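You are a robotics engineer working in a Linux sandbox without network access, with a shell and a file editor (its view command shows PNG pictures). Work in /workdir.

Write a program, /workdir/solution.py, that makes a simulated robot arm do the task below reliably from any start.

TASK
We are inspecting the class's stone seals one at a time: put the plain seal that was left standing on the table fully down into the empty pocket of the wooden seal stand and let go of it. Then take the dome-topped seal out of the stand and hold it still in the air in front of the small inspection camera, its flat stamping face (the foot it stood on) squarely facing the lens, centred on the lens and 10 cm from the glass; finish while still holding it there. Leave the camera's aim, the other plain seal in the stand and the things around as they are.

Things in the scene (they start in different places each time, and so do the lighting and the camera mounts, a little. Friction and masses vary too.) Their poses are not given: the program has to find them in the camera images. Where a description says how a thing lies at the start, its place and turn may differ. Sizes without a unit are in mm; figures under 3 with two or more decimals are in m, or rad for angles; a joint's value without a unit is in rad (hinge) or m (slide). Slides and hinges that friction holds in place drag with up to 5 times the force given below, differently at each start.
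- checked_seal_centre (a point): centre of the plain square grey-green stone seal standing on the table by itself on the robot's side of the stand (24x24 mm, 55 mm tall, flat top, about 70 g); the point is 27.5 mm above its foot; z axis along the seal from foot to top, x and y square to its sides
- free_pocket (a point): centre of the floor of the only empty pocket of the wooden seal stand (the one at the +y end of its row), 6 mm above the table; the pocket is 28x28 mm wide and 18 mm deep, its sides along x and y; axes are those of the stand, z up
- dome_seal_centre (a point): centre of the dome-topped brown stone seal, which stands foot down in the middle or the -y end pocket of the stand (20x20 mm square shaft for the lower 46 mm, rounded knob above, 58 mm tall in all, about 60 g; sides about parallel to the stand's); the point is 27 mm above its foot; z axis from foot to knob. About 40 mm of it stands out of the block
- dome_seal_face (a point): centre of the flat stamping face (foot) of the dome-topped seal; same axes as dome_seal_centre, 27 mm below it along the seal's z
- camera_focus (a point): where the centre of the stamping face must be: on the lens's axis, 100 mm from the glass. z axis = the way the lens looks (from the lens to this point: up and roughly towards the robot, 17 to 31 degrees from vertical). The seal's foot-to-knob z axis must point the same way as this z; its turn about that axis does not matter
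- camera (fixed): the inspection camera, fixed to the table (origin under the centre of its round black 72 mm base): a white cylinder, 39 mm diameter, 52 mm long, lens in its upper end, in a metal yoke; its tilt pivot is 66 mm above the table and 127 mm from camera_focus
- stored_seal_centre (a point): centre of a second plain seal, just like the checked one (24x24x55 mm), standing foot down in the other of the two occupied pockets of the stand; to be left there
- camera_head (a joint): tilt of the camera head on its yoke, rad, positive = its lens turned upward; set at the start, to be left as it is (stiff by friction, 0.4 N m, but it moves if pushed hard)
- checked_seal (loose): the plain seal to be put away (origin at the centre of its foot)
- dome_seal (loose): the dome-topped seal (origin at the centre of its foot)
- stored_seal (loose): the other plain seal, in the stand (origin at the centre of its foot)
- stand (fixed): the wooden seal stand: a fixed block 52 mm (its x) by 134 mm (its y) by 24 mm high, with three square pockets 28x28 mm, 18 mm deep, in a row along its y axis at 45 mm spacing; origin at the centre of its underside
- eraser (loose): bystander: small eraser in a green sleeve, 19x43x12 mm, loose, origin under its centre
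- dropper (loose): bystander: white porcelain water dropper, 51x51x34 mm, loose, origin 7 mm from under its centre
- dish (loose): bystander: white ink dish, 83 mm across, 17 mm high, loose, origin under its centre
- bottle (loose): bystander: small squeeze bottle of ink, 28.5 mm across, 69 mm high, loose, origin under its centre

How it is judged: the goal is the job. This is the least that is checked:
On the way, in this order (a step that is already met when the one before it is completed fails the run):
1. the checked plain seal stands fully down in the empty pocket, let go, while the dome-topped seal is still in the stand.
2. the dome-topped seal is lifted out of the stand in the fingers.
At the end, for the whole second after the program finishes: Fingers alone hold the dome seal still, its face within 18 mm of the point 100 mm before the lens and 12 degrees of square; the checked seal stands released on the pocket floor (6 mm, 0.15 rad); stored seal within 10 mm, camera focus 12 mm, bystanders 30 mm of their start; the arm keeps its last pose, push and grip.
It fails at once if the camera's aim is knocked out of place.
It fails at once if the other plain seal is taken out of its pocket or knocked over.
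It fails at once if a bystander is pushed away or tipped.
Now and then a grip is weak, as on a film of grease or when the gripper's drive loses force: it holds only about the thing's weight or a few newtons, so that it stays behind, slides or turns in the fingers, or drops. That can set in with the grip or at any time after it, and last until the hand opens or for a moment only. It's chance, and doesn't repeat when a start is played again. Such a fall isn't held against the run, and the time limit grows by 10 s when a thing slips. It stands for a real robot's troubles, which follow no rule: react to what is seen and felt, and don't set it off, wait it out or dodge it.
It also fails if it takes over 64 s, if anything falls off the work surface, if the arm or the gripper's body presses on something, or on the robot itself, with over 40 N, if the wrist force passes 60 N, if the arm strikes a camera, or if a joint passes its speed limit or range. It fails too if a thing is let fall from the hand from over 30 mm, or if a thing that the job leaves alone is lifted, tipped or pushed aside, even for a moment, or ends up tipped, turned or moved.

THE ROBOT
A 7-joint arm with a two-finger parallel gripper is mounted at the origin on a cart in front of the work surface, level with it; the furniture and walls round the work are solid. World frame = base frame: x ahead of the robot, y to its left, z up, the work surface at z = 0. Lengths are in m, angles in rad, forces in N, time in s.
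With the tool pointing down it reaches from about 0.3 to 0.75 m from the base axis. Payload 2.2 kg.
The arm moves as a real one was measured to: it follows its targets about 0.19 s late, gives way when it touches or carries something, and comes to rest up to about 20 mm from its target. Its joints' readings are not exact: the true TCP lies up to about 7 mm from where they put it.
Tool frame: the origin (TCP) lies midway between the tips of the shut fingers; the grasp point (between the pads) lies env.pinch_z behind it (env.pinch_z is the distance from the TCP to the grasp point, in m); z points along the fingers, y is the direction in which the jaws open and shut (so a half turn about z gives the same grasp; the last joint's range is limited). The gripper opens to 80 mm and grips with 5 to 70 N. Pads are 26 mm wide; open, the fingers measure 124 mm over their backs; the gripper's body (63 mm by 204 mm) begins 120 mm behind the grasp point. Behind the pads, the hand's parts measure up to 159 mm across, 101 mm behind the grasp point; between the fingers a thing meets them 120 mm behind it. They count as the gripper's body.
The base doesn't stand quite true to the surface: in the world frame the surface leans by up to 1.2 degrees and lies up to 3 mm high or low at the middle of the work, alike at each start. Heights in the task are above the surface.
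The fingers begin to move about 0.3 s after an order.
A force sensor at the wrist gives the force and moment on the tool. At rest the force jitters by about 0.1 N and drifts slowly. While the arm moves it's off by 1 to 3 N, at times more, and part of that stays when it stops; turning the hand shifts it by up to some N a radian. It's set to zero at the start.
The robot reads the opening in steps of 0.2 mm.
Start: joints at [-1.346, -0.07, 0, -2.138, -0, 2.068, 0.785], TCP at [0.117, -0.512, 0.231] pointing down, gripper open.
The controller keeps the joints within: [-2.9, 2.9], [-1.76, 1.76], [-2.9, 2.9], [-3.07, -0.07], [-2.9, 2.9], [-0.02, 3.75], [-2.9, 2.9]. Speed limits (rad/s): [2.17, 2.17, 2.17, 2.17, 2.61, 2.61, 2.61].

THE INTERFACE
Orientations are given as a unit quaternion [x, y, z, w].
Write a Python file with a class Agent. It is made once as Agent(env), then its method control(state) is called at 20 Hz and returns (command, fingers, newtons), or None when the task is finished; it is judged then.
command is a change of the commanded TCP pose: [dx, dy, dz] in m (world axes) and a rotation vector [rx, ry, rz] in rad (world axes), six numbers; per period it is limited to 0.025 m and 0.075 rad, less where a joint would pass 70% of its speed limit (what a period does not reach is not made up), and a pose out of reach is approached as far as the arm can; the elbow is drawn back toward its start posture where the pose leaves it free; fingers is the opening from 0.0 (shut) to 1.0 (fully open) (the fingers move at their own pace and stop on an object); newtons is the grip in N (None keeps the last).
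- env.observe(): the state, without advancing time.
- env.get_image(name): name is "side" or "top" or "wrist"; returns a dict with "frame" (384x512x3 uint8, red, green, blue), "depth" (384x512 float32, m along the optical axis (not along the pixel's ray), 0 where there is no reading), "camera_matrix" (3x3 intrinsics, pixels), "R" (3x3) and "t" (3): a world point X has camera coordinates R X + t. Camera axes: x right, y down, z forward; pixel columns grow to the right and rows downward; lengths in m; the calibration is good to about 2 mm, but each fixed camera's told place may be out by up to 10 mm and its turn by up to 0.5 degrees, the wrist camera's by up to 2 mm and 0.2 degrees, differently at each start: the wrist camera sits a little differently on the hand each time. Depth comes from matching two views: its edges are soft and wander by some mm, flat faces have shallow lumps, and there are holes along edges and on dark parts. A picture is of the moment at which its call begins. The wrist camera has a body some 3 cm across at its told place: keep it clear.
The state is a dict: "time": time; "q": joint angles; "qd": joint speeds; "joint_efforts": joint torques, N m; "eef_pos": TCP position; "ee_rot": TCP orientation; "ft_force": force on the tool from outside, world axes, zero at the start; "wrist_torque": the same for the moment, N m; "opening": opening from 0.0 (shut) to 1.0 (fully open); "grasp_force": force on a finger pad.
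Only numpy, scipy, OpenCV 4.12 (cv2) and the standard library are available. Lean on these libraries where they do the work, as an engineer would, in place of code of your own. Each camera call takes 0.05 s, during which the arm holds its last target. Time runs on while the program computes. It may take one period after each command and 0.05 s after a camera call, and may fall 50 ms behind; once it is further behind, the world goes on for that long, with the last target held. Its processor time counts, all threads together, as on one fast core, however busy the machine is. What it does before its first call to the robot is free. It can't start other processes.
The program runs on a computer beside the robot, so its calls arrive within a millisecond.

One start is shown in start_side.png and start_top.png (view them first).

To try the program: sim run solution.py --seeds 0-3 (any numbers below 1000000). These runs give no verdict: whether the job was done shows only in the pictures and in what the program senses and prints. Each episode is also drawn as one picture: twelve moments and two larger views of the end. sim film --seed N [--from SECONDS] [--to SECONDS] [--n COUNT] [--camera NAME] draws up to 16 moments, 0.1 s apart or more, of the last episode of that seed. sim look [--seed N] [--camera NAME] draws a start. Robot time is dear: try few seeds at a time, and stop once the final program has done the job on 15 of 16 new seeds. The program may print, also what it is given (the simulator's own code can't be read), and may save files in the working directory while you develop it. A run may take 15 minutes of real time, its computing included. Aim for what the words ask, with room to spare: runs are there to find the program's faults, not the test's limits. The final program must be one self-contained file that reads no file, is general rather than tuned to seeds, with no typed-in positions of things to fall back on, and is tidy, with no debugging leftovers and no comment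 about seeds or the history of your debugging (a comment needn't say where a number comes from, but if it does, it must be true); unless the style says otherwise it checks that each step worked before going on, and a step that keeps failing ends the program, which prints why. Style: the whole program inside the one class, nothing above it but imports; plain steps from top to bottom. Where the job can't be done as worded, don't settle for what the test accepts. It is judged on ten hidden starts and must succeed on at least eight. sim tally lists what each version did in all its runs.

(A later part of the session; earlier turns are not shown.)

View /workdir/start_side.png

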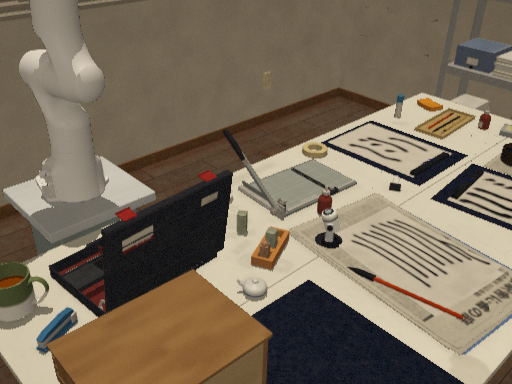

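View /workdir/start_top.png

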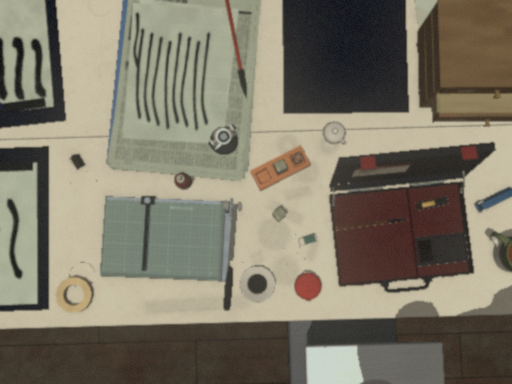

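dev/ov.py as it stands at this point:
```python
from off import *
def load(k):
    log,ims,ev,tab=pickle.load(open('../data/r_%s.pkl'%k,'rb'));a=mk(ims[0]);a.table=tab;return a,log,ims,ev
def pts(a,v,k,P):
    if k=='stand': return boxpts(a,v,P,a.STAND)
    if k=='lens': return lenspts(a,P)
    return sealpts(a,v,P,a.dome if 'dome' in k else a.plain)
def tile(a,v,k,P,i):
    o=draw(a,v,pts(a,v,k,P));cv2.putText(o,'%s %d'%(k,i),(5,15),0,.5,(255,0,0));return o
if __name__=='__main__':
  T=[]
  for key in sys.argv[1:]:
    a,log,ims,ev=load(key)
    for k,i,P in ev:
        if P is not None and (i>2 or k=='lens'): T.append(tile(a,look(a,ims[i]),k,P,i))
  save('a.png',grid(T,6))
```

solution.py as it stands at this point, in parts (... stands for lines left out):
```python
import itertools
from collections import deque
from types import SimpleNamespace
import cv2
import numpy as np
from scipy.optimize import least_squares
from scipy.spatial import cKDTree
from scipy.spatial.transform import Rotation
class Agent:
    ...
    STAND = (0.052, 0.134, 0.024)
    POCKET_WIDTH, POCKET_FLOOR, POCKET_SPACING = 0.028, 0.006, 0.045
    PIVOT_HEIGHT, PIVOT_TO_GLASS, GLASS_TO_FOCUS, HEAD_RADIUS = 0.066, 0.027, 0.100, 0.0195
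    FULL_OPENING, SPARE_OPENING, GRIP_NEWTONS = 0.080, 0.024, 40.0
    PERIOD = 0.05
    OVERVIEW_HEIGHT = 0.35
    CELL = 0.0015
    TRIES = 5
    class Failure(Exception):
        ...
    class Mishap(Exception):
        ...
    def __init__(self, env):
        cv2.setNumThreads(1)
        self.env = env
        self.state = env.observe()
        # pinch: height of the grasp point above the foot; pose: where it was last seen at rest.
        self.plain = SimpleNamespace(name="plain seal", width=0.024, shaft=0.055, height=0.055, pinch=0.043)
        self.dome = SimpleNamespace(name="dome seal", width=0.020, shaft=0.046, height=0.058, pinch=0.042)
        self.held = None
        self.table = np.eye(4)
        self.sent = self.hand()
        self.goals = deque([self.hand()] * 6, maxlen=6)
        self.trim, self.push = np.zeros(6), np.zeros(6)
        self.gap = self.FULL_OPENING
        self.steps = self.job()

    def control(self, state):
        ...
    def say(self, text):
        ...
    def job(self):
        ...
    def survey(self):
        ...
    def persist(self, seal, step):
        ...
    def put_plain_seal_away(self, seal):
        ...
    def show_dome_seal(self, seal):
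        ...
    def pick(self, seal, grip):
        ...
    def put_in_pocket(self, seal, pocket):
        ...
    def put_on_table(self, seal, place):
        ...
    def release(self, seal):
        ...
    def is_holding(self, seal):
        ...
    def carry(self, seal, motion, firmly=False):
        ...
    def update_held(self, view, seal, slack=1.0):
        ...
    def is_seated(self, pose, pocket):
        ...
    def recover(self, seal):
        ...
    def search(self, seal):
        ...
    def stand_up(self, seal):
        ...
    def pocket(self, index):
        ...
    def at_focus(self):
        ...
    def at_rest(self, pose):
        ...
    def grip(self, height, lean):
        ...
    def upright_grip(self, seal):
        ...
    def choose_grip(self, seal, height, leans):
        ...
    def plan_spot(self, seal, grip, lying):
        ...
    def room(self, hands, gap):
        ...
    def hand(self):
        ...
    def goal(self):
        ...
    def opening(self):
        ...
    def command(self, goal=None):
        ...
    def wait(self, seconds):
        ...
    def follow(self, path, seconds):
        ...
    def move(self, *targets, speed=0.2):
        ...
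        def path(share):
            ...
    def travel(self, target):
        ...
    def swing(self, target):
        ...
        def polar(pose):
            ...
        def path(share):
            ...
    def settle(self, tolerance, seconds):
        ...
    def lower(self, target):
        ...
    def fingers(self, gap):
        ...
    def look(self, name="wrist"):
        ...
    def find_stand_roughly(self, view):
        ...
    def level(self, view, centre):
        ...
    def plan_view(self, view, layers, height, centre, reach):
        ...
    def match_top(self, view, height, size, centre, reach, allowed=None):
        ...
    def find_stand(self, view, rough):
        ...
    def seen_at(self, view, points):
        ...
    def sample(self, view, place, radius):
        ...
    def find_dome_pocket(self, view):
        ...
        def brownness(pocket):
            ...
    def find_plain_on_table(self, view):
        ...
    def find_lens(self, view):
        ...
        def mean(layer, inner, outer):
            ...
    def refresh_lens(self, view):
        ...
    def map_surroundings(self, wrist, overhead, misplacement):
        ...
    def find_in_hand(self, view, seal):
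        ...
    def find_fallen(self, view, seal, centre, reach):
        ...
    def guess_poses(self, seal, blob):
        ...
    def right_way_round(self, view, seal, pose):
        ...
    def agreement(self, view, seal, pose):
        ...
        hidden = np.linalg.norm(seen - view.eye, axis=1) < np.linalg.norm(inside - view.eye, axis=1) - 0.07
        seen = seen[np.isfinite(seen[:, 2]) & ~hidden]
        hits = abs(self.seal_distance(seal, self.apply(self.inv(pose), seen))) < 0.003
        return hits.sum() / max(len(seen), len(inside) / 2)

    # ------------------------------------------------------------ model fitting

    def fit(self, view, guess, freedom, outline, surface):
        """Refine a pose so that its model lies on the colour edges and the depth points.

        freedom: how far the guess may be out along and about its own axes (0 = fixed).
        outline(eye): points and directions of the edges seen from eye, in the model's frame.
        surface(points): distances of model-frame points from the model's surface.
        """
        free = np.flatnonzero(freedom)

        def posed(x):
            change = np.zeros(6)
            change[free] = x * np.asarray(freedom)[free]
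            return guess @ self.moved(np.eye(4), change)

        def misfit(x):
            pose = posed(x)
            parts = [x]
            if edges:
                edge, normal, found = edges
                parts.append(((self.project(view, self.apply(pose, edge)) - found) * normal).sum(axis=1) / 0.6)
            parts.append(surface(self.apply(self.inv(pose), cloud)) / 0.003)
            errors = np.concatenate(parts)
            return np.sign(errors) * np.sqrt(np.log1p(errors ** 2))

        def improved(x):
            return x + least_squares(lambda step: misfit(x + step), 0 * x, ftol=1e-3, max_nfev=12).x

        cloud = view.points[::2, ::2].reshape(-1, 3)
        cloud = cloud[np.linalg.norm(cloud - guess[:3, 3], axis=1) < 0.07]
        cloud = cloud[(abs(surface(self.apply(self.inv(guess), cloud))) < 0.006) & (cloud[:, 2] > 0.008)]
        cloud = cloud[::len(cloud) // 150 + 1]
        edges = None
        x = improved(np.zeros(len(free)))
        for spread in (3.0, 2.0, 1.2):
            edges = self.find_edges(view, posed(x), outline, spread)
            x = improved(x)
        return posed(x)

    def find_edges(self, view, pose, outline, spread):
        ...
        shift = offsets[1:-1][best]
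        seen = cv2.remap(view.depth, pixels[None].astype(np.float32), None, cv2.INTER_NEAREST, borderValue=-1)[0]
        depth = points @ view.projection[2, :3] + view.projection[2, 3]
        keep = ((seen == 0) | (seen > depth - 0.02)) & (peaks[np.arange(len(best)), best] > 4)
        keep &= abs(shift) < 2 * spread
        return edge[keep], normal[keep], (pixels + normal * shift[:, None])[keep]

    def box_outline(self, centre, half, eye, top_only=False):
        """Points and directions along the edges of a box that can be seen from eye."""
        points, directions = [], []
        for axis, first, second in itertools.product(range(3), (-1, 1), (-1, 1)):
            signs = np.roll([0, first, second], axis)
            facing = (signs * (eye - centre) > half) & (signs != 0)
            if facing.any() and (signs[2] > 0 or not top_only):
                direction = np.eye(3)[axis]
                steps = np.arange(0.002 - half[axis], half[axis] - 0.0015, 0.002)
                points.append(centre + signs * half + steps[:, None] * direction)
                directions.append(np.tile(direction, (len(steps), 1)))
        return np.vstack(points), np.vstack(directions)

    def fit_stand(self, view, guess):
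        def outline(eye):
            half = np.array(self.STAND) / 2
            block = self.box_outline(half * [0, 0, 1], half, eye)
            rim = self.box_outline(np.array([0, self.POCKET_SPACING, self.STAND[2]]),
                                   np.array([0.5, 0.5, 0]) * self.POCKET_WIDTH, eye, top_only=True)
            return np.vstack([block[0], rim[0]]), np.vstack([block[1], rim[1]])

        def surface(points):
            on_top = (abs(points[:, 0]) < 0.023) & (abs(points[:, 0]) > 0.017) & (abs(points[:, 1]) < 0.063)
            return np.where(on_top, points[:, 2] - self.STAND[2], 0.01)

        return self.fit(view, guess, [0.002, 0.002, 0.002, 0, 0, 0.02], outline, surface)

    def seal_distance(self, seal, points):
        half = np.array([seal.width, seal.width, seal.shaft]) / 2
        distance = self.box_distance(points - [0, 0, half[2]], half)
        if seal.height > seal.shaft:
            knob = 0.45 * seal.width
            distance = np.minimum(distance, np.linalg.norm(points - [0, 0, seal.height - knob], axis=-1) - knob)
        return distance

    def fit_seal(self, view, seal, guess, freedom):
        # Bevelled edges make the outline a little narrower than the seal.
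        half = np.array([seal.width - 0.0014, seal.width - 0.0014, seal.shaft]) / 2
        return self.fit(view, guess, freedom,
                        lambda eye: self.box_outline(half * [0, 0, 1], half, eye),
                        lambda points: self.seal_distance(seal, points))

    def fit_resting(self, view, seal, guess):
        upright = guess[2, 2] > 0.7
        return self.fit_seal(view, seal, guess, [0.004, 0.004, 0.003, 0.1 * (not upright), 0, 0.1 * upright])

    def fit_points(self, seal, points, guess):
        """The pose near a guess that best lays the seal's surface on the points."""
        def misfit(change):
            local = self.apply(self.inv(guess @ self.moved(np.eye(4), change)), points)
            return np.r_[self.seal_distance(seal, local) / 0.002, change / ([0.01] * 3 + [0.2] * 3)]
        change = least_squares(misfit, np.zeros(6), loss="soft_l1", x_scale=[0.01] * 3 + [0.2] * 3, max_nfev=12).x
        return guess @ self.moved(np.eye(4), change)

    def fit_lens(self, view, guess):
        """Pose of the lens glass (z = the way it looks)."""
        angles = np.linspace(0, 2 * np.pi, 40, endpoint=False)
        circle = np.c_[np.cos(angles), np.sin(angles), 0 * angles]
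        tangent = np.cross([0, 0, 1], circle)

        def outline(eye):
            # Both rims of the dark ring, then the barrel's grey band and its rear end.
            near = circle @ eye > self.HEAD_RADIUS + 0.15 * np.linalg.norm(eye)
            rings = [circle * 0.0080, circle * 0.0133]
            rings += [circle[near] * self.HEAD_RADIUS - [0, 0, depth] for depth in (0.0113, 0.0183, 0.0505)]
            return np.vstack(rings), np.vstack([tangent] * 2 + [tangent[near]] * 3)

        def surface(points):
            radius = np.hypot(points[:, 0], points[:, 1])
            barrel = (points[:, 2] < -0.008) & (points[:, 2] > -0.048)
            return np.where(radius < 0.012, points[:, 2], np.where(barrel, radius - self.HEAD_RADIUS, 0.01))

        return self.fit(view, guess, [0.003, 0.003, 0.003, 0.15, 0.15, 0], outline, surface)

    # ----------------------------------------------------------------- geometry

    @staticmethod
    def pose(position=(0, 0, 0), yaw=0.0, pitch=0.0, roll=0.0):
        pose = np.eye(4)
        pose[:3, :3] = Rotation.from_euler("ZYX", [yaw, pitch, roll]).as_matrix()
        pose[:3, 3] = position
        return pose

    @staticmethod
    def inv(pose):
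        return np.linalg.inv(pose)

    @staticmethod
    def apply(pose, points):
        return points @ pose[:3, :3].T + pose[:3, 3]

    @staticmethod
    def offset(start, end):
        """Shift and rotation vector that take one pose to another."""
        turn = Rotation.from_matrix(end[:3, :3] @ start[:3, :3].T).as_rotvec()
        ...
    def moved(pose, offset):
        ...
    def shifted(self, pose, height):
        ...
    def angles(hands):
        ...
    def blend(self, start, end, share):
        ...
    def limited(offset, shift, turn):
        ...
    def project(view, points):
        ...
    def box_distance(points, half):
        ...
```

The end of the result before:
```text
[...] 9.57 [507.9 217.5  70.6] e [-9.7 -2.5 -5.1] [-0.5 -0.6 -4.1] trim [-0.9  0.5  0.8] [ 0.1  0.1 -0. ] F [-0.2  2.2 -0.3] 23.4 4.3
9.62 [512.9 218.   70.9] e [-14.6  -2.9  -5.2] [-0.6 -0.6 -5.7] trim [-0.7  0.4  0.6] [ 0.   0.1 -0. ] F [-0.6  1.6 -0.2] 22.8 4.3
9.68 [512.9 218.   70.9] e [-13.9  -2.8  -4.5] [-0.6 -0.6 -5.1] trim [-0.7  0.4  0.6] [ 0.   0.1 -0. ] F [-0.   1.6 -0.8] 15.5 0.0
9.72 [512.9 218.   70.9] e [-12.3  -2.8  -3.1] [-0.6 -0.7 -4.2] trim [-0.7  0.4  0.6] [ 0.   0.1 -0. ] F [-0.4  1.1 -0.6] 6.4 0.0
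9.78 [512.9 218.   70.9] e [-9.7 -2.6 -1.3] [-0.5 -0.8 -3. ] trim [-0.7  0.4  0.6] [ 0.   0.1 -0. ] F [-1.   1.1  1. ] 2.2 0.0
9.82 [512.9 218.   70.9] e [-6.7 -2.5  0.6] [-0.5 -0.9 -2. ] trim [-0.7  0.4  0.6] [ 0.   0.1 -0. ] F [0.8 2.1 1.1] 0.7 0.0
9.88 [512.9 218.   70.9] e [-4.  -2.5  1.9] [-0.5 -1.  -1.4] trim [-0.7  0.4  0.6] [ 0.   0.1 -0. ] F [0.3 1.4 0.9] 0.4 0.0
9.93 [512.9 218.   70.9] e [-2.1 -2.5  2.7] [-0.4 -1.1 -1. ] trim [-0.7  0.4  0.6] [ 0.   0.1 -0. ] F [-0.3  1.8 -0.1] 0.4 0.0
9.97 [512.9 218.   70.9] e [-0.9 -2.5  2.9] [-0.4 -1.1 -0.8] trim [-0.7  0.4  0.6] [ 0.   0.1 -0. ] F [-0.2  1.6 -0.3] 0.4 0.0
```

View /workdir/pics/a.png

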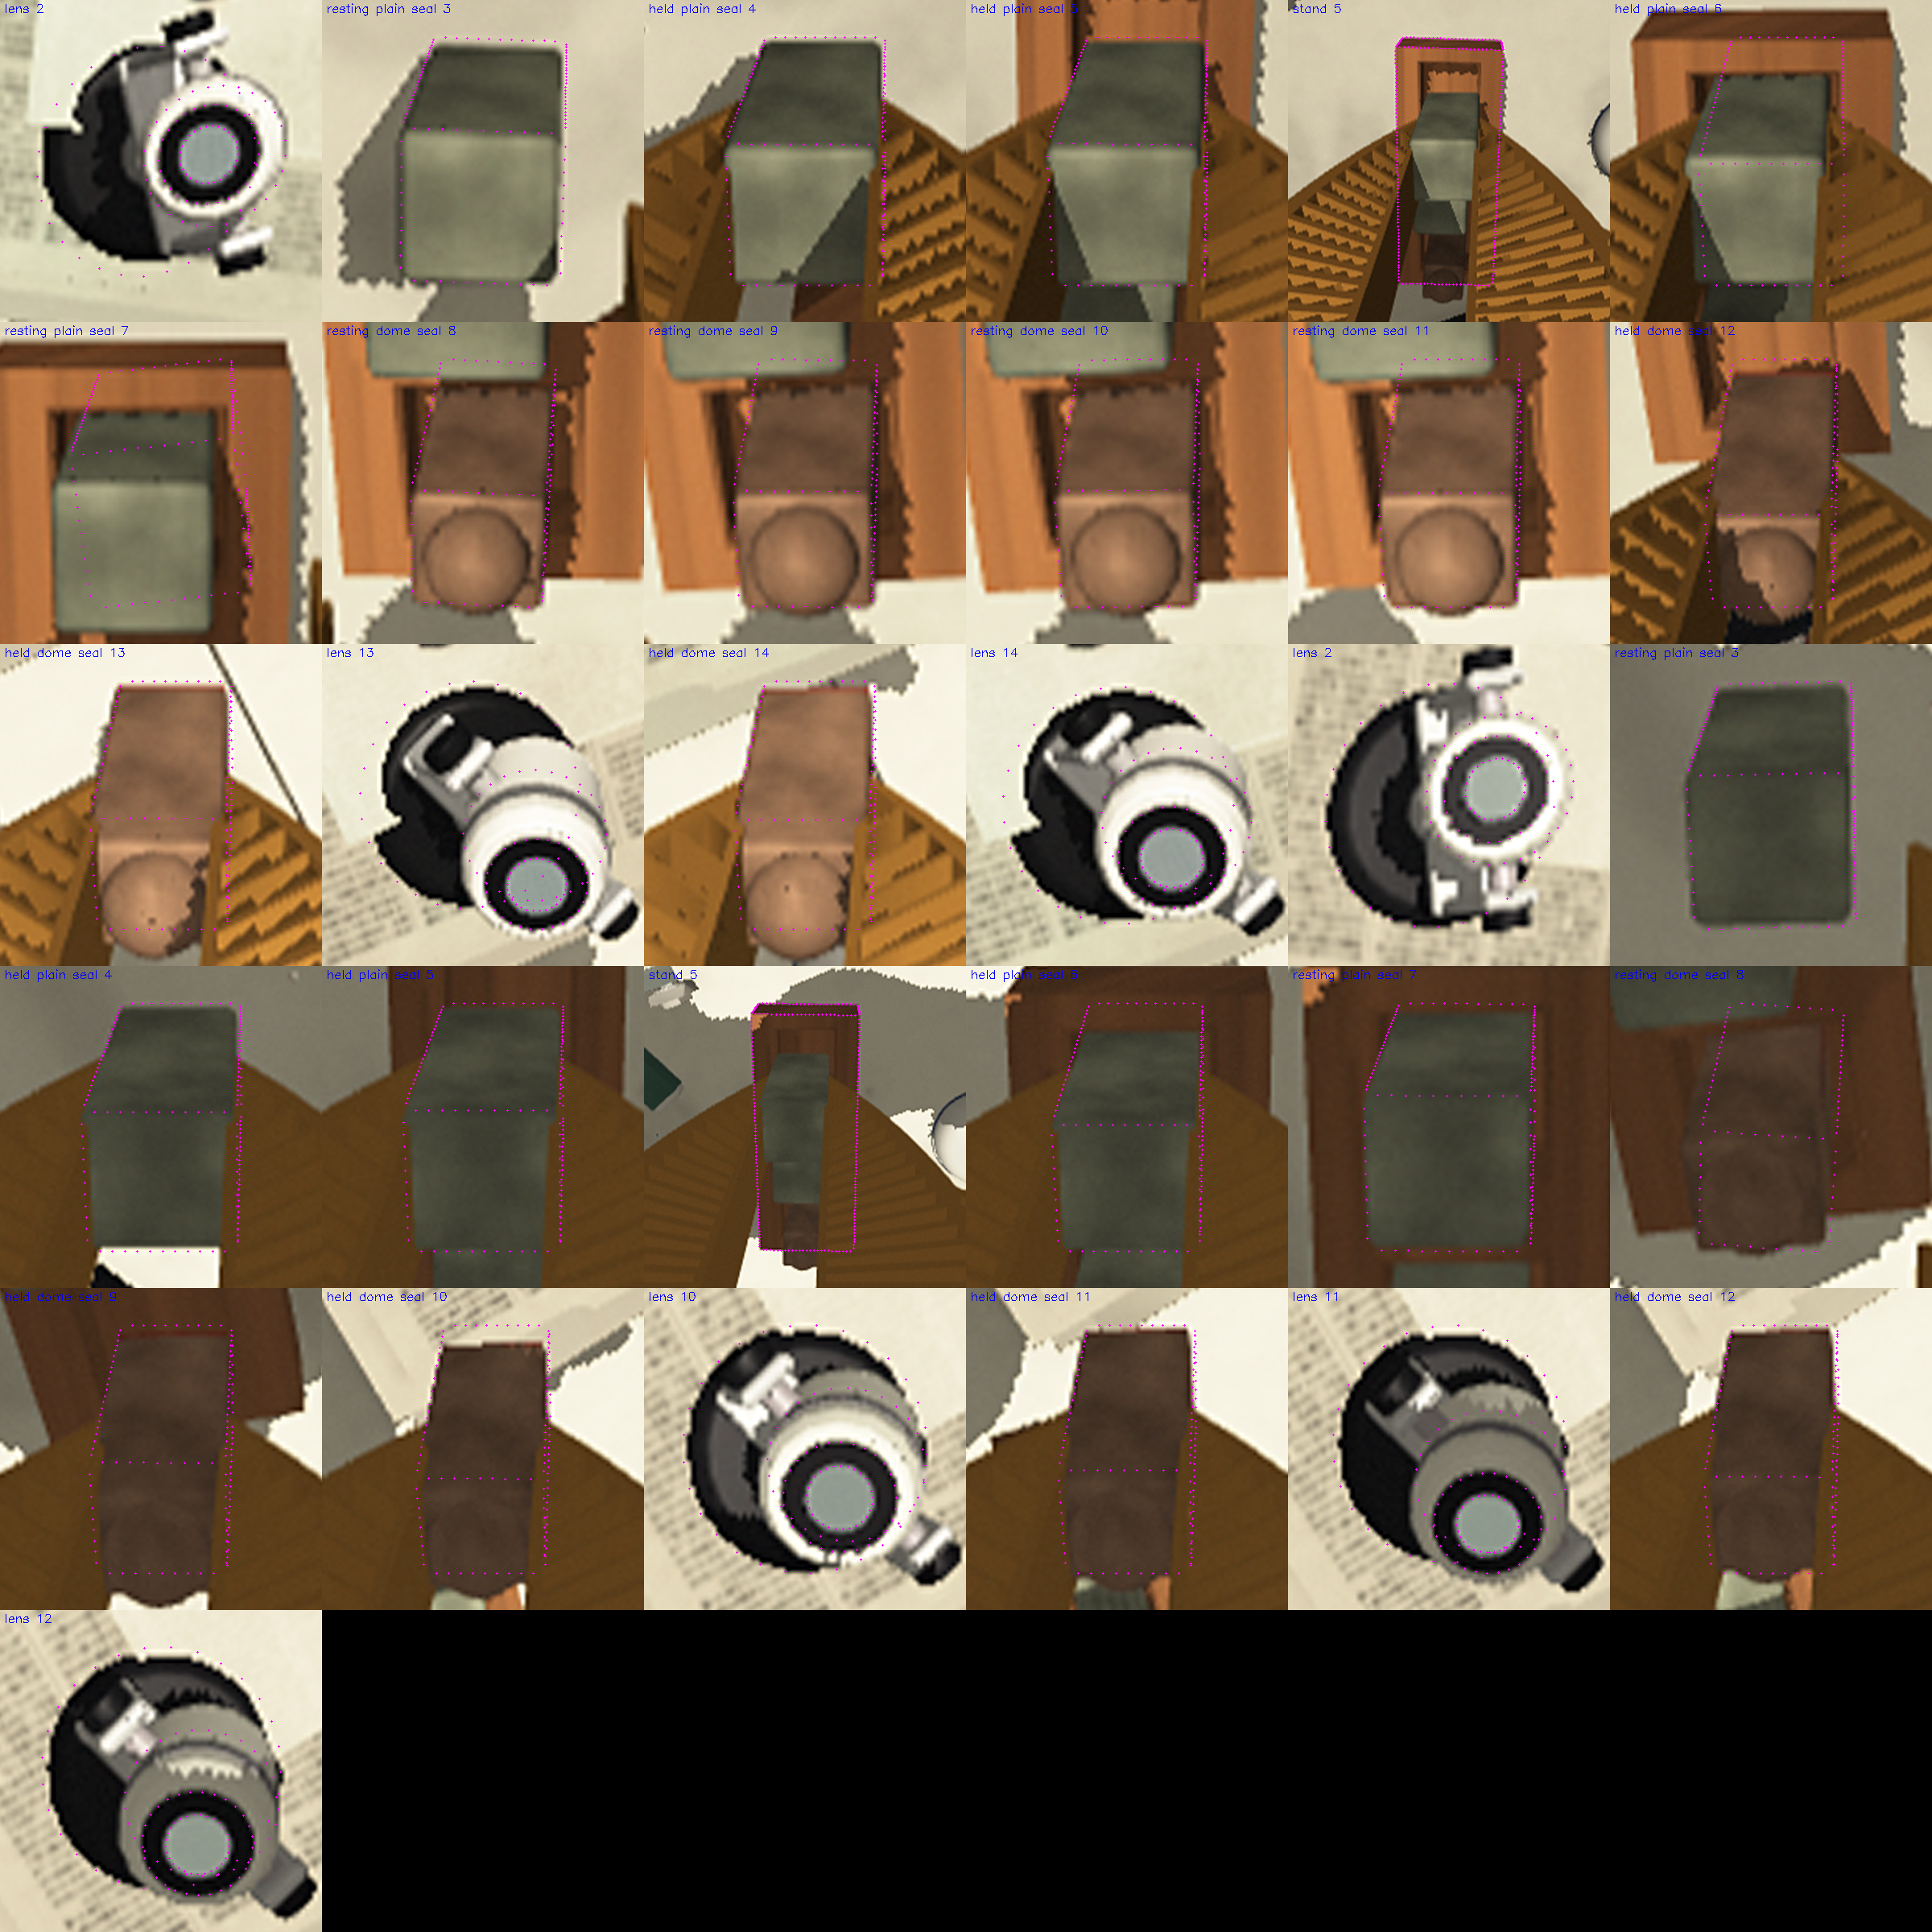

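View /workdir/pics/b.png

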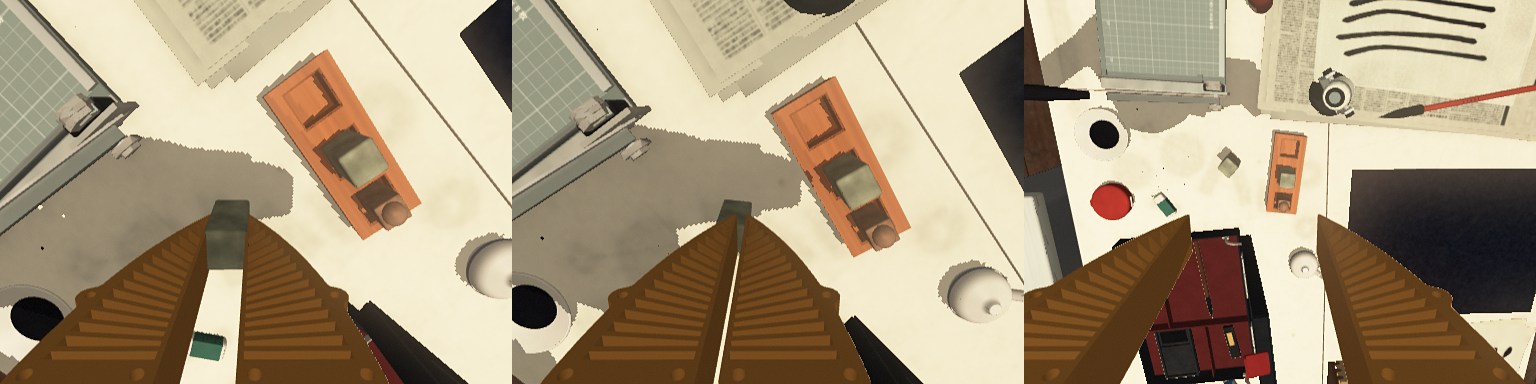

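```bash
cd /workdir; python3 - <<'E'
s=open('solution.py').read()
def sub(a,b,new):
    global s
    i=s.index(a);j=s.index(b,i);s=s[:i]+new+s[j:]
sub("    def fit(self, view","    def box_outline",'''    def fit(self, view, guess, freedom, outline, surface, lowest=0.0):
        """Refine a pose so that its model lies on the depth points and then on the colour edges.

        freedom: how far the guess may be out along and about its own axes (0 = fixed).
        outline(eye): points and directions of the edges seen from eye, in the model's frame.
        surface(points): distances of model-frame points from the model's surface.
        lowest: the height below which the thing is hidden.
        """
        free = np.flatnonzero(freedom)

        def posed(x):
            change = np.zeros(6)
            change[free] = x * np.asarray(freedom)[free]
            return guess @ self.moved(np.eye(4), change)

        def misfit(x, edges):
            pose = posed(x)
            errors = surface(self.apply(self.inv(pose), cloud)) / 0.003
            if edges:
                edge, normal, found = edges
                across = ((self.project(view, self.apply(pose, edge)) - found) * normal).sum(axis=1)
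                errors = np.r_[errors, across / 0.8]
            return np.r_[x, np.sign(errors) * np.sqrt(np.log1p(errors ** 2))]

        def improved(x, edges=None):
            return x + least_squares(lambda step: misfit(x + step, edges), 0 * x, ftol=1e-3, max_nfev=12).x

        def visible(pose):
            edge, direction = outline(self.apply(self.inv(pose), view.eye))
            points = self.apply(pose, edge)
            seen = cv2.remap(view.depth, self.project(view, points)[None].astype(np.float32), None,
                             cv2.INTER_NEAREST, borderValue=-1)[0]
            depth = points @ view.projection[2, :3] + view.projection[2, 3]
            keep = ((seen == 0) | (seen > depth - 0.025)) & (points[:, 2] > lowest - 0.004)
            return edge[keep], direction[keep]

        cloud = view.points[::2, ::2].reshape(-1, 3)
        cloud = cloud[(np.linalg.norm(cloud - guess[:3, 3], axis=1) < 0.08) & (cloud[:, 2] > lowest + 0.005)]
        cloud = cloud[abs(surface(self.apply(self.inv(guess), cloud))) < 0.007]
        cloud = cloud[::len(cloud) // 200 + 1]
        x = improved(np.zeros(len(free)))
        for reach, spread in ((4, 1.5), (0, 1.5), (0, 1.0)):
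            edge, direction = visible(posed(x))
            if len(edge) > 10:
                x = improved(x, self.find_edges(view, posed(x), edge, direction, reach, spread))
        return posed(x)

    def find_edges(self, view, pose, edge, direction, reach, spread):
        """For each outline point, the colour edge that runs close by.

        The outline as a whole is first slid by up to `reach` pixels to where it fits best.
        """
        pixels = self.project(view, self.apply(pose, edge))
        along = self.project(view, self.apply(pose, edge + 0.001 * direction)) - pixels
        normal = along[:, ::-1] * [1, -1] / np.linalg.norm(along, axis=1, keepdims=True)
        offsets = np.arange(-8, 8.01, 0.25)
        lines = (pixels[:, None] + normal[:, None] * offsets[:, None]).astype(np.float32)
        profile = cv2.remap(view.colour, lines, None, cv2.INTER_LINEAR, borderMode=cv2.BORDER_REPLICATE)
        profile = cv2.GaussianBlur(profile.astype(np.float32), (9, 1), 2)
        # Changes of hue count for more than changes of brightness, which may be shadows.
        profile = np.sqrt(profile + 4)
        profile -= 0.6 * profile.mean(axis=2, keepdims=True)
        contrast = np.linalg.norm(np.gradient(profile, offsets, axis=1), axis=2)
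        slides = np.mgrid[-reach:reach + 0.1:0.5, -reach:reach + 0.1:0.5].reshape(2, -1).T
        steps = np.round((slides @ normal.T - offsets[0]) / 0.25).astype(int)
        merit = np.sqrt(np.minimum(contrast, 1.0))[np.arange(len(edge)), steps].mean(axis=1)
        expected = normal @ slides[np.argmax(merit * (1 - 0.005 * (slides ** 2).sum(axis=1)))]
        peaks = contrast * (contrast >= cv2.dilate(contrast, np.ones((1, 5))))
        nearness = np.exp(-0.5 * ((offsets - expected[:, None]) / spread) ** 2)
        best = np.argmax(np.sqrt(peaks) * nearness, axis=1)
        keep = (peaks[np.arange(len(best)), best] > 0.12) & (abs(offsets[best] - expected) < 2 * spread)
        return edge[keep], normal[keep], (pixels + normal * offsets[best, None])[keep]

''')
sub('''        def surface(points):
            on_top''',"    def seal_distance",'''        def surface(points):
            block = self.box_distance(points - [0, 0, self.STAND[2] / 2], np.array(self.STAND) / 2)
            pocket = self.box_distance(points - [0, self.POCKET_SPACING, self.POCKET_FLOOR + 0.05],
                                       [self.POCKET_WIDTH / 2, self.POCKET_WIDTH / 2, 0.05])
            return np.maximum(block, -pocket)

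        return self.fit(view, guess, [0.003, 0.003, 0.002, 0, 0, 0.015], outline, surface)

''')
sub("    def fit_seal","    def fit_resting",'''    def fit_seal(self, view, seal, guess, freedom):
        def outline(eye):
            # Rounded edges make the outline a little smaller than the seal.
            size = np.array([seal.width, seal.width, seal.shaft])
            edge, direction = self.box_outline(size * [0, 0, 0.5], size / 2 - 0.0008, eye)
            if seal.knob:
                centre = np.array([0, 0, seal.height - seal.knob])
                sight = (eye - centre) / np.linalg.norm(eye - centre)
                ring = self.circle() @ np.linalg.svd(sight[None])[2][::-1]
                ring = ring[centre[2] + seal.knob * ring[:, 2] > seal.shaft]
                behind = np.linalg.norm(np.cross(edge - centre, sight), axis=1) < seal.knob + 0.001
                edge = np.vstack([edge[~behind], centre + seal.knob * ring])
                direction = np.vstack([direction[~behind], np.cross(sight, ring)])
            return edge, direction

        in_stand = (abs(self.inv(self.stand) @ guess)[:2, 3] < np.array(self.STAND[:2]) / 2).all()
        return self.fit(view, guess, freedom, outline, lambda points: self.seal_distance(seal, points),
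                        self.STAND[2] if in_stand else 0.0)

''')
sub("        if seal.height > seal.shaft:","        return distance",'''        if seal.knob:
            ball = np.linalg.norm(points - [0, 0, seal.height - seal.knob], axis=-1) - seal.knob
            distance = np.minimum(distance, ball)
''')
s=s.replace("height=0.055, pinch=0.043)","height=0.055, knob=0.0, pinch=0.043)").replace("height=0.058, pinch=0.042)","height=0.058, knob=0.009, pinch=0.042)")
s=s.replace('''        angles = np.linspace(0, 2 * np.pi, 40, endpoint=False)
        circle = np.c_[np.cos(angles), np.sin(angles), 0 * angles]
''','''        circle = self.circle()
''')
s=s.replace('''    @staticmethod
    def box_distance''','''    @staticmethod
    def circle():
        angles = np.linspace(0, 2 * np.pi, 36, endpoint=False)
        return np.c_[np.cos(angles), np.sin(angles), 0 * angles]

    @staticmethod
    def box_distance''')
open('solution.py','w').write(s)
E
cat > dev/t3.py <<'E'
from ov import *
rng=np.random.default_rng(0);T=[]
for key in sys.argv[1:]:
    a,log,ims,ev=load(key);a.stand=ev[0][2];print(key)
    for k,i,P in ev:
        if P is None: continue
        k=k.replace('standing','resting')
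        v=look(a,ims[i]);seal=a.dome if 'dome' in k else a.plain;R=[];t=time.time()
        if k=='lens':
            Q=a.find_lens(v);print(i,fl(Q));T.append(tile(a,v,k,Q,i));continue
        for n in range(8):
            if k=='stand': Q=a.fit_stand(v,P@a.pose(rng.uniform(-1,1,3)*[.005,.005,.002],yaw=rng.uniform(-.02,.02)))
            elif 'rest' in k: Q=a.fit_resting(v,seal,P@a.pose(rng.uniform(-1,1,3)*[.005,.005,.002],yaw=rng.uniform(-.1,.1)))
            else: Q=a.fit_seal(v,seal,P@a.pose(rng.uniform(-1,1,3)*.002,pitch=rng.uniform(-.04,.04)),[.003,.003,.003,0,.05,0])
            X=Q if 'held' not in k else a.pose(roll=np.pi)@a.inv(v.hand)@Q
            R.append(np.r_[X[:3,3]*1e3,np.degrees(Rot.from_matrix(X[:3,:3]).as_euler('ZYX')[:2])])
        print(i,k,np.median(R,0),'range',np.ptp(R,0),'%.2f'%((time.time()-t)/8))
        if i>2:T.append(tile(a,v,k,Q,i))
save('a.png',grid(T,6))
E
cd dev; python3 t3.py 249662 ; python3 t3.py 257309 243283
```

View /workdir/pics/a.png

```text
249662
2 stand [587.66 181.92  -0.61  -7.87   0.  ] range [0.06 0.15 0.59 0.06 0.  ] 0.05
2 resting dome seal [581.45 137.     1.23  -1.9    0.  ] range [0.23 0.93 0.66 1.53 0.  ] 0.04
2 resting plain seal [495.77 211.42  -0.65  45.37   0.  ] range [0.04 0.04 0.15 0.17 0.  ] 0.04
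2 glass [651.26 304.6   88.32] az -152.3 tilt 25.7 focus [612.86 284.41 178.42] pivot [661.62 310.06  63.99]
3 resting plain seal [495.18 215.6   -1.4   45.61   0.  ] range [0.07 0.03 0.03 0.25 0.  ] 0.04
4 held plain seal [  0.26  -0.1  -22.96   0.     0.34] range [0.1  0.04 0.16 0.   0.07] 0.04
5 resting plain seal [496.13 209.56   0.47  43.71   0.  ] range [0.14 0.11 0.38 1.28 0.  ] 0.03
257309
2 stand [525.73 183.09   0.17 -20.52   0.  ] range [0.04 0.07 0.34 0.07 0.  ] 0.05
2 resting dome seal [509.76 142.34   1.49 -22.72   0.  ] range [0.7  0.8  0.72 3.28 0.  ] 0.05
2 resting plain seal [449.67 185.25   0.06  34.63   0.  ] range [0.36 0.11 0.14 4.05 0.  ] 0.04
2 glass [668.58 316.01  90.9 ] az -178.0 tilt 22.7 focus [630.09 314.66 183.19] pivot [678.97 316.38  65.99]
3 resting plain seal [451.96 190.28   0.75 121.26   0.  ] range [0.07 0.02 0.05 0.39 0.  ] 0.05
4 held plain seal [  0.94  -1.89 -23.27  -0.     0.64] range [0.13 0.02 0.1  0.   0.12] 0.04
5 held plain seal [  0.96  -1.49 -23.34  -0.     0.6 ] range [0.06 0.06 0.1  0.   0.04] 0.05
5 stand [524.65 186.57   1.49 -20.65   0.  ] range [0.16 0.05 0.25 0.19 0.  ] 0.05
6 held plain seal [  2.84  -1.44 -23.49  -0.    -1.24] range [1.63 0.29 0.45 0.   3.24] 0.04
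7 resting plain seal [542.36 229.02   7.45  71.83   0.  ] range [4.71 1.95 0.22 7.56 0.  ] 0.04
8 resting dome seal [508.8  143.96   4.15  67.76   0.  ] range [0.92 0.38 0.45 5.58 0.  ] 0.04
9 resting dome seal [509.36 143.59   4.13  65.76   0.  ] range [0.62 0.41 0.26 5.59 0.  ] 0.04
10 resting dome seal [509.46 144.08   4.51  63.75   0.  ] range [0.72 0.46 0.32 5.84 0.  ] 0.04
11 resting dome seal [509.77 144.1    4.2   66.71   0.  ] range [0.74 0.43 0.45 6.41 0.  ] 0.04
12 held dome seal [ 11.07  -1.19 -23.06  -0.   -14.73] range [0.17 0.06 0.2  0.   0.33] 0.04
13 held dome seal [  8.57  -1.84 -23.57  -0.   -10.99] range [0.13 0.07 0.38 0.   0.45] 0.04
13 glass [667.21 318.6   94.21] az -162.5 tilt 22.9 focus [630.12 306.93 186.34] pivot [677.22 321.75  69.33]
14 held dome seal [  8.84  -1.69 -23.63   0.   -11.49] range [0.54 0.05 0.96 0.   1.71] 0.05
14 glass [667.04 318.65  93.32] az -160.1 tilt 22.3 focus [631.36 305.71 185.84] pivot [676.67 322.15  68.34]
243283
2 stand [505.92 199.26  -0.44 -23.33   0.  ] range [0.02 0.07 0.25 0.09 0.  ] 0.05
2 resting dome seal [488.3  157.6    0.66 -29.56   0.  ] range [0.33 1.36 0.83 3.61 0.  ] 0.04
2 resting plain seal [397.66 141.78   0.2   44.92   0.  ] range [0.07 0.05 0.1  0.56 0.  ] 0.04
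2 glass [617.42 342.92  90.87] az -158.0 tilt 19.2 focus [586.9  330.58 185.3 ] pivot [625.66 346.26  65.38]
3 resting plain seal [399.71 147.32   0.14 134.39   0.  ] range [0.74 0.64 0.06 3.5  0.  ] 0.04
4 held plain seal [  1.06  -1.3  -23.43   0.    -0.07] range [0.05 0.04 0.24 0.   0.12] 0.04
5 held plain seal [  0.9   -1.27 -23.73   0.     0.66] range [0.35 0.06 0.45 0.   2.33] 0.04
5 stand [506.39 202.72   1.21 -23.44   0.  ] range [0.04 0.01 0.09 0.03 0.  ] 0.04
6 held plain seal [  3.4   -1.34 -23.87   0.    -2.07] range [0.98 0.08 0.41 0.   2.62] 0.04
7 resting plain seal [525.14 244.8    7.24  66.15   0.  ] range [ 1.7   1.95  0.45 10.25  0.  ] 0.04
8 resting dome seal [489.37 160.79   3.33  57.24   0.  ] range [2.51 1.73 0.47 9.46 0.  ] 0.05
9 held dome seal [  8.43  -0.84 -24.03   0.   -10.47] range [1.3  0.39 0.27 0.   1.92] 0.04
10 held dome seal [ 10.03  -0.91 -23.68   0.   -12.82] range [2.88 0.3  0.24 0.   4.06] 0.04
10 glass [616.55 345.39  93.87] az -164.9 tilt 18.7 focus [585.63 337.07 188.61] pivot [624.9  347.64  68.3 ]
11 held dome seal [  8.81  -1.02 -23.77   0.   -11.25] range [0.15 0.12 0.23 0.   0.2 ] 0.04
11 glass [616.93 345.56  94.76] az -172.7 tilt 16.9 focus [588.13 341.85 190.45] pivot [624.71 346.56  68.92]
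12 held dome seal [  9.02  -0.99 -23.77   0.   -11.43] range [2.92 0.29 0.23 0.   4.14] 0.04
12 glass [616.8  345.58  94.76] az -173.4 tilt 18.7 focus [584.97 341.88 189.49] pivot [625.39 346.57  69.18]
```

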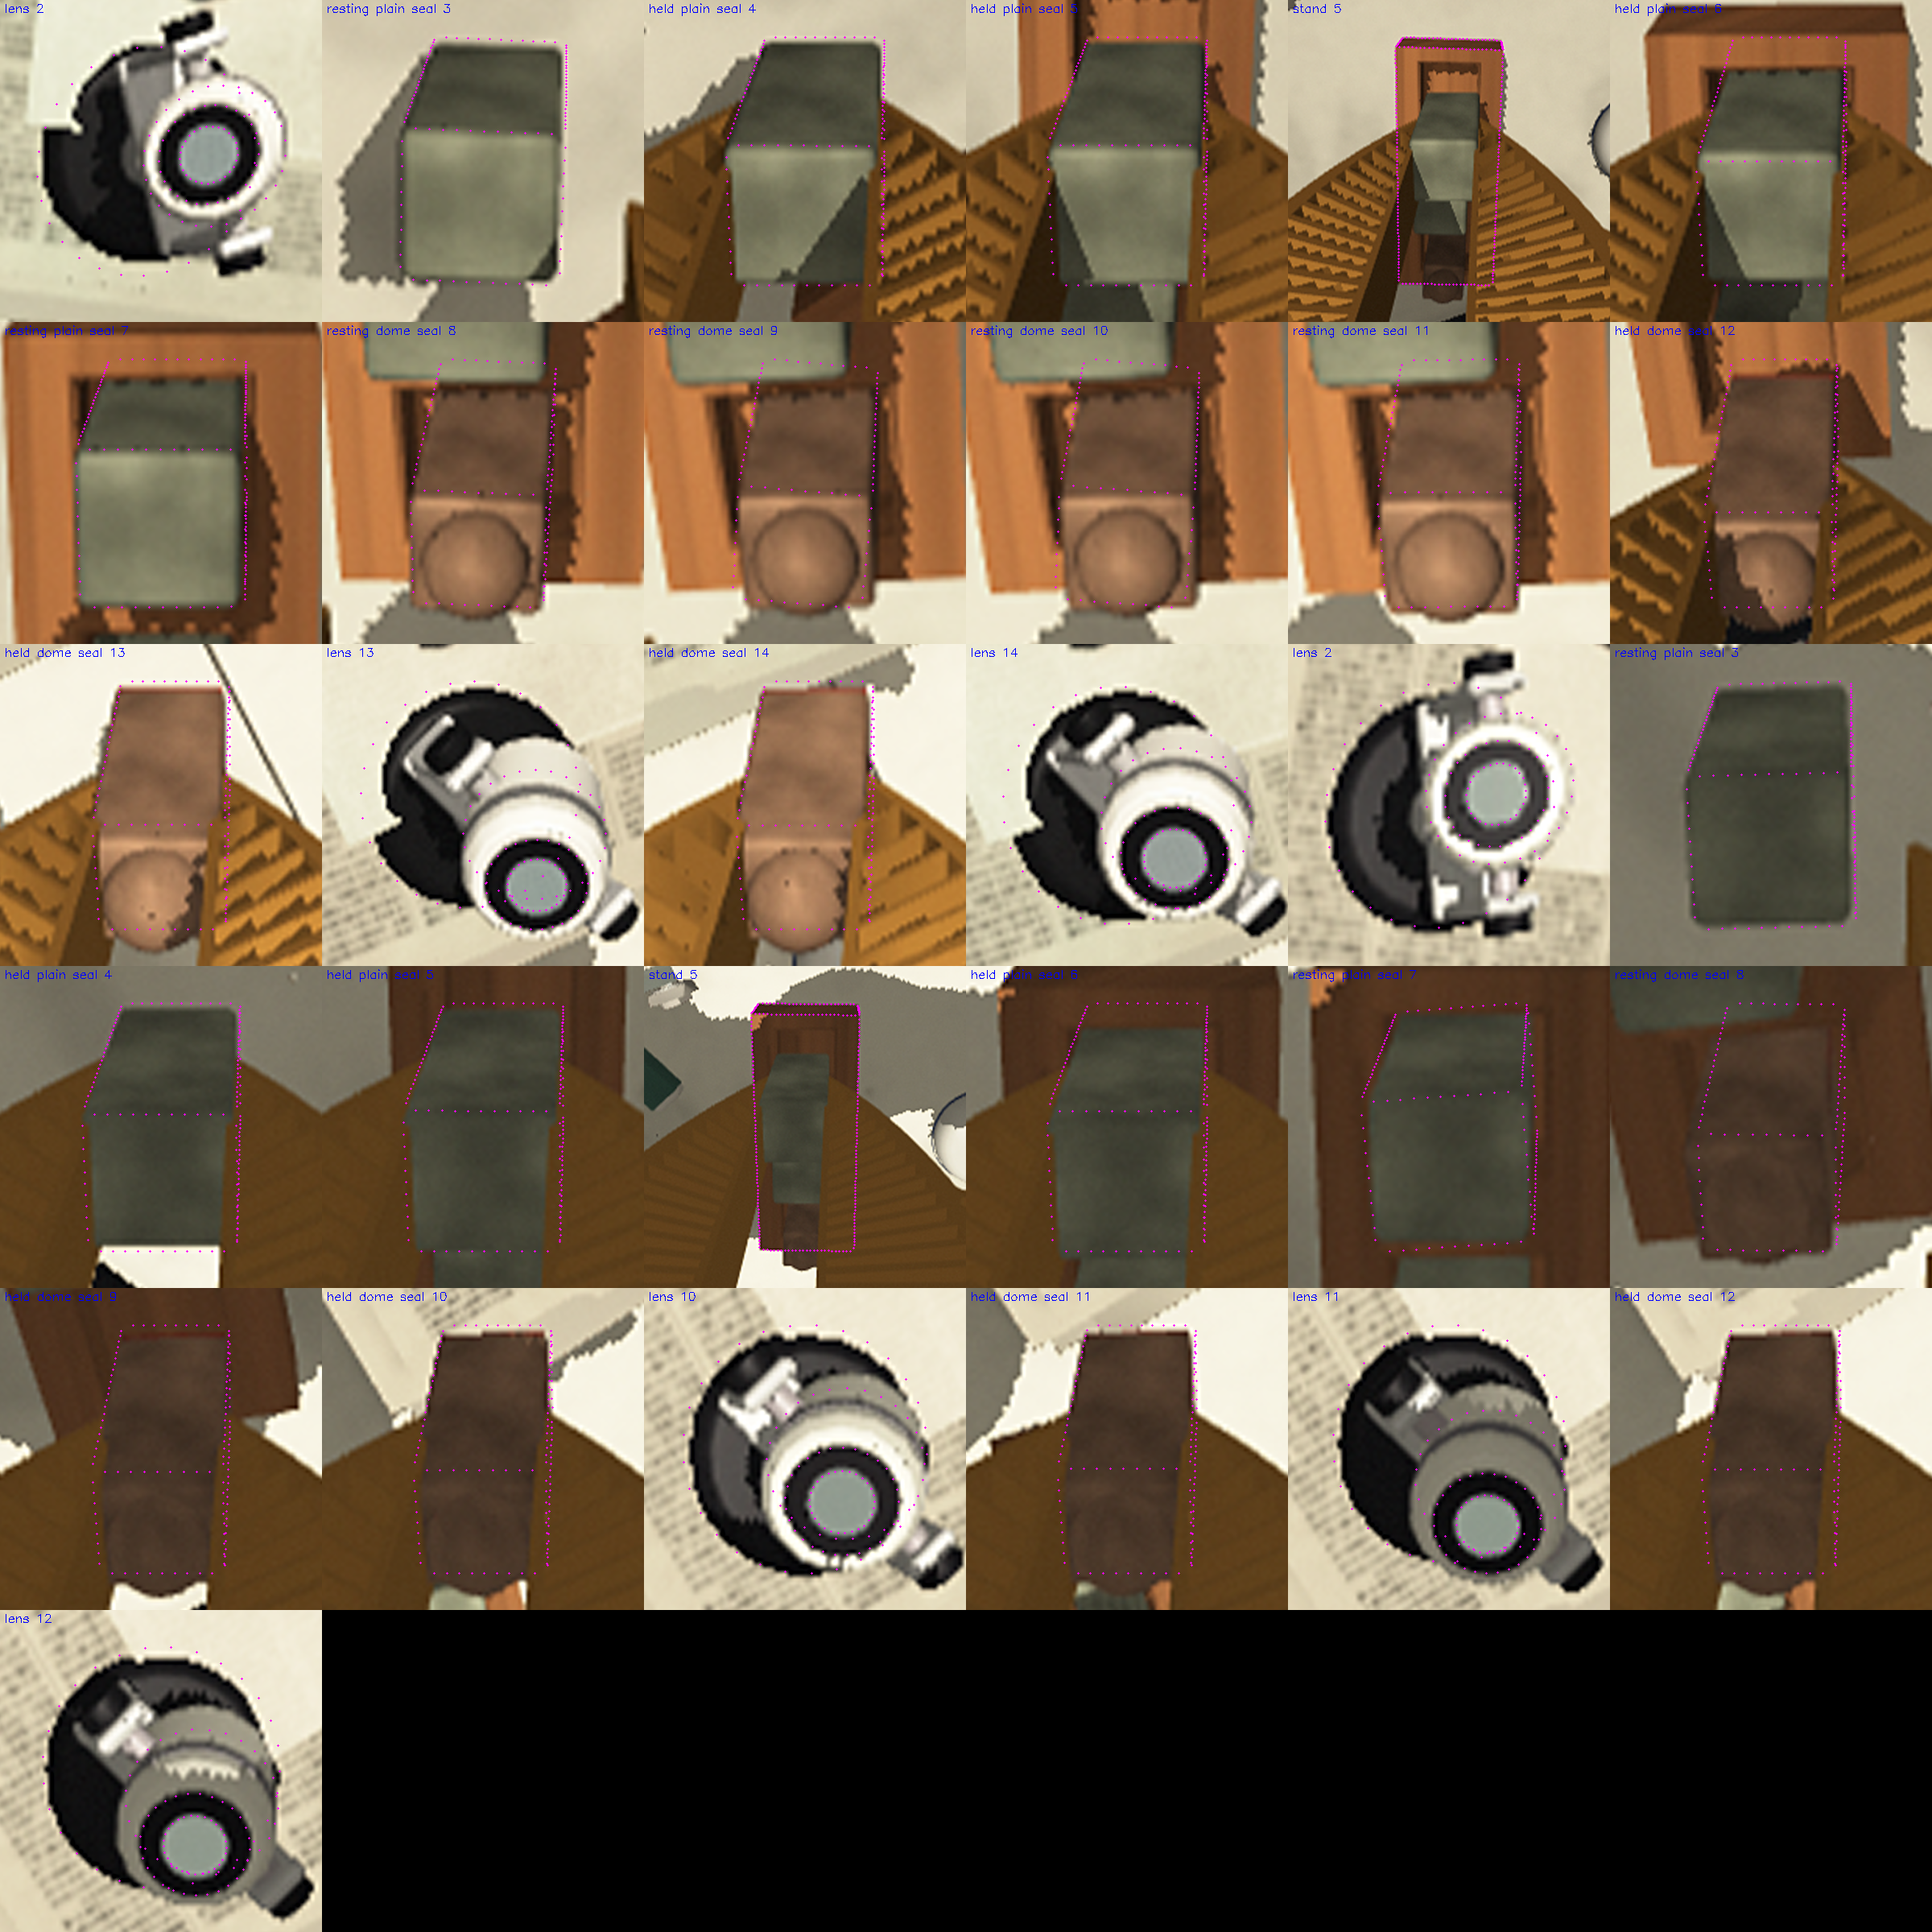

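```bash
cd /workdir/dev; cat > t4.py <<'E'
from ov import *
O=[]
for key in ('257309','243283'):
    a,log,ims,ev=load(key);a.stand=ev[0][2]
    o=np.full((800,900,3),255,np.uint8)
    for z in range(0,70,2): cv2.line(o,(0,780-z*11),(900,780-z*11),(230,230,230) if z%10 else (150,150,150))
    for x in range(-20,21,2):
        for c in (225,675): cv2.line(o,(c+x*11,0),(c+x*11,800),(230,230,230) if x%10 else (150,150,150))
    for k,i,P in ev:
        if 'dome' in k and i>2:
            v=look(a,ims[i])
            if 'rest' in k:
                S=a.fit_stand(v,[e[2] for e in ev if e[0]=='stand'][-1]);P=P.copy();P[2,3]=S[2,3]+.006;c=225
            else:
                P=v.hand@a.pose([.0,-.0012,0])@a.inv(a.grip(.042,.24));c=675
            q=a.apply(a.inv(P),v.points.reshape(-1,3))*1000;q=q[(abs(q[:,1])<2)&(abs(q[:,0])<19)&(q[:,2]>-3)&(q[:,2]<70)]
            for p in q: cv2.circle(o,(int(c+p[0]*11),int(780-p[2]*11)),1,(255,0,0),-1)
    O.append(o)
save('a.png',np.hstack(O))
E
python3 t4.py
```

View /workdir/pics/a.png

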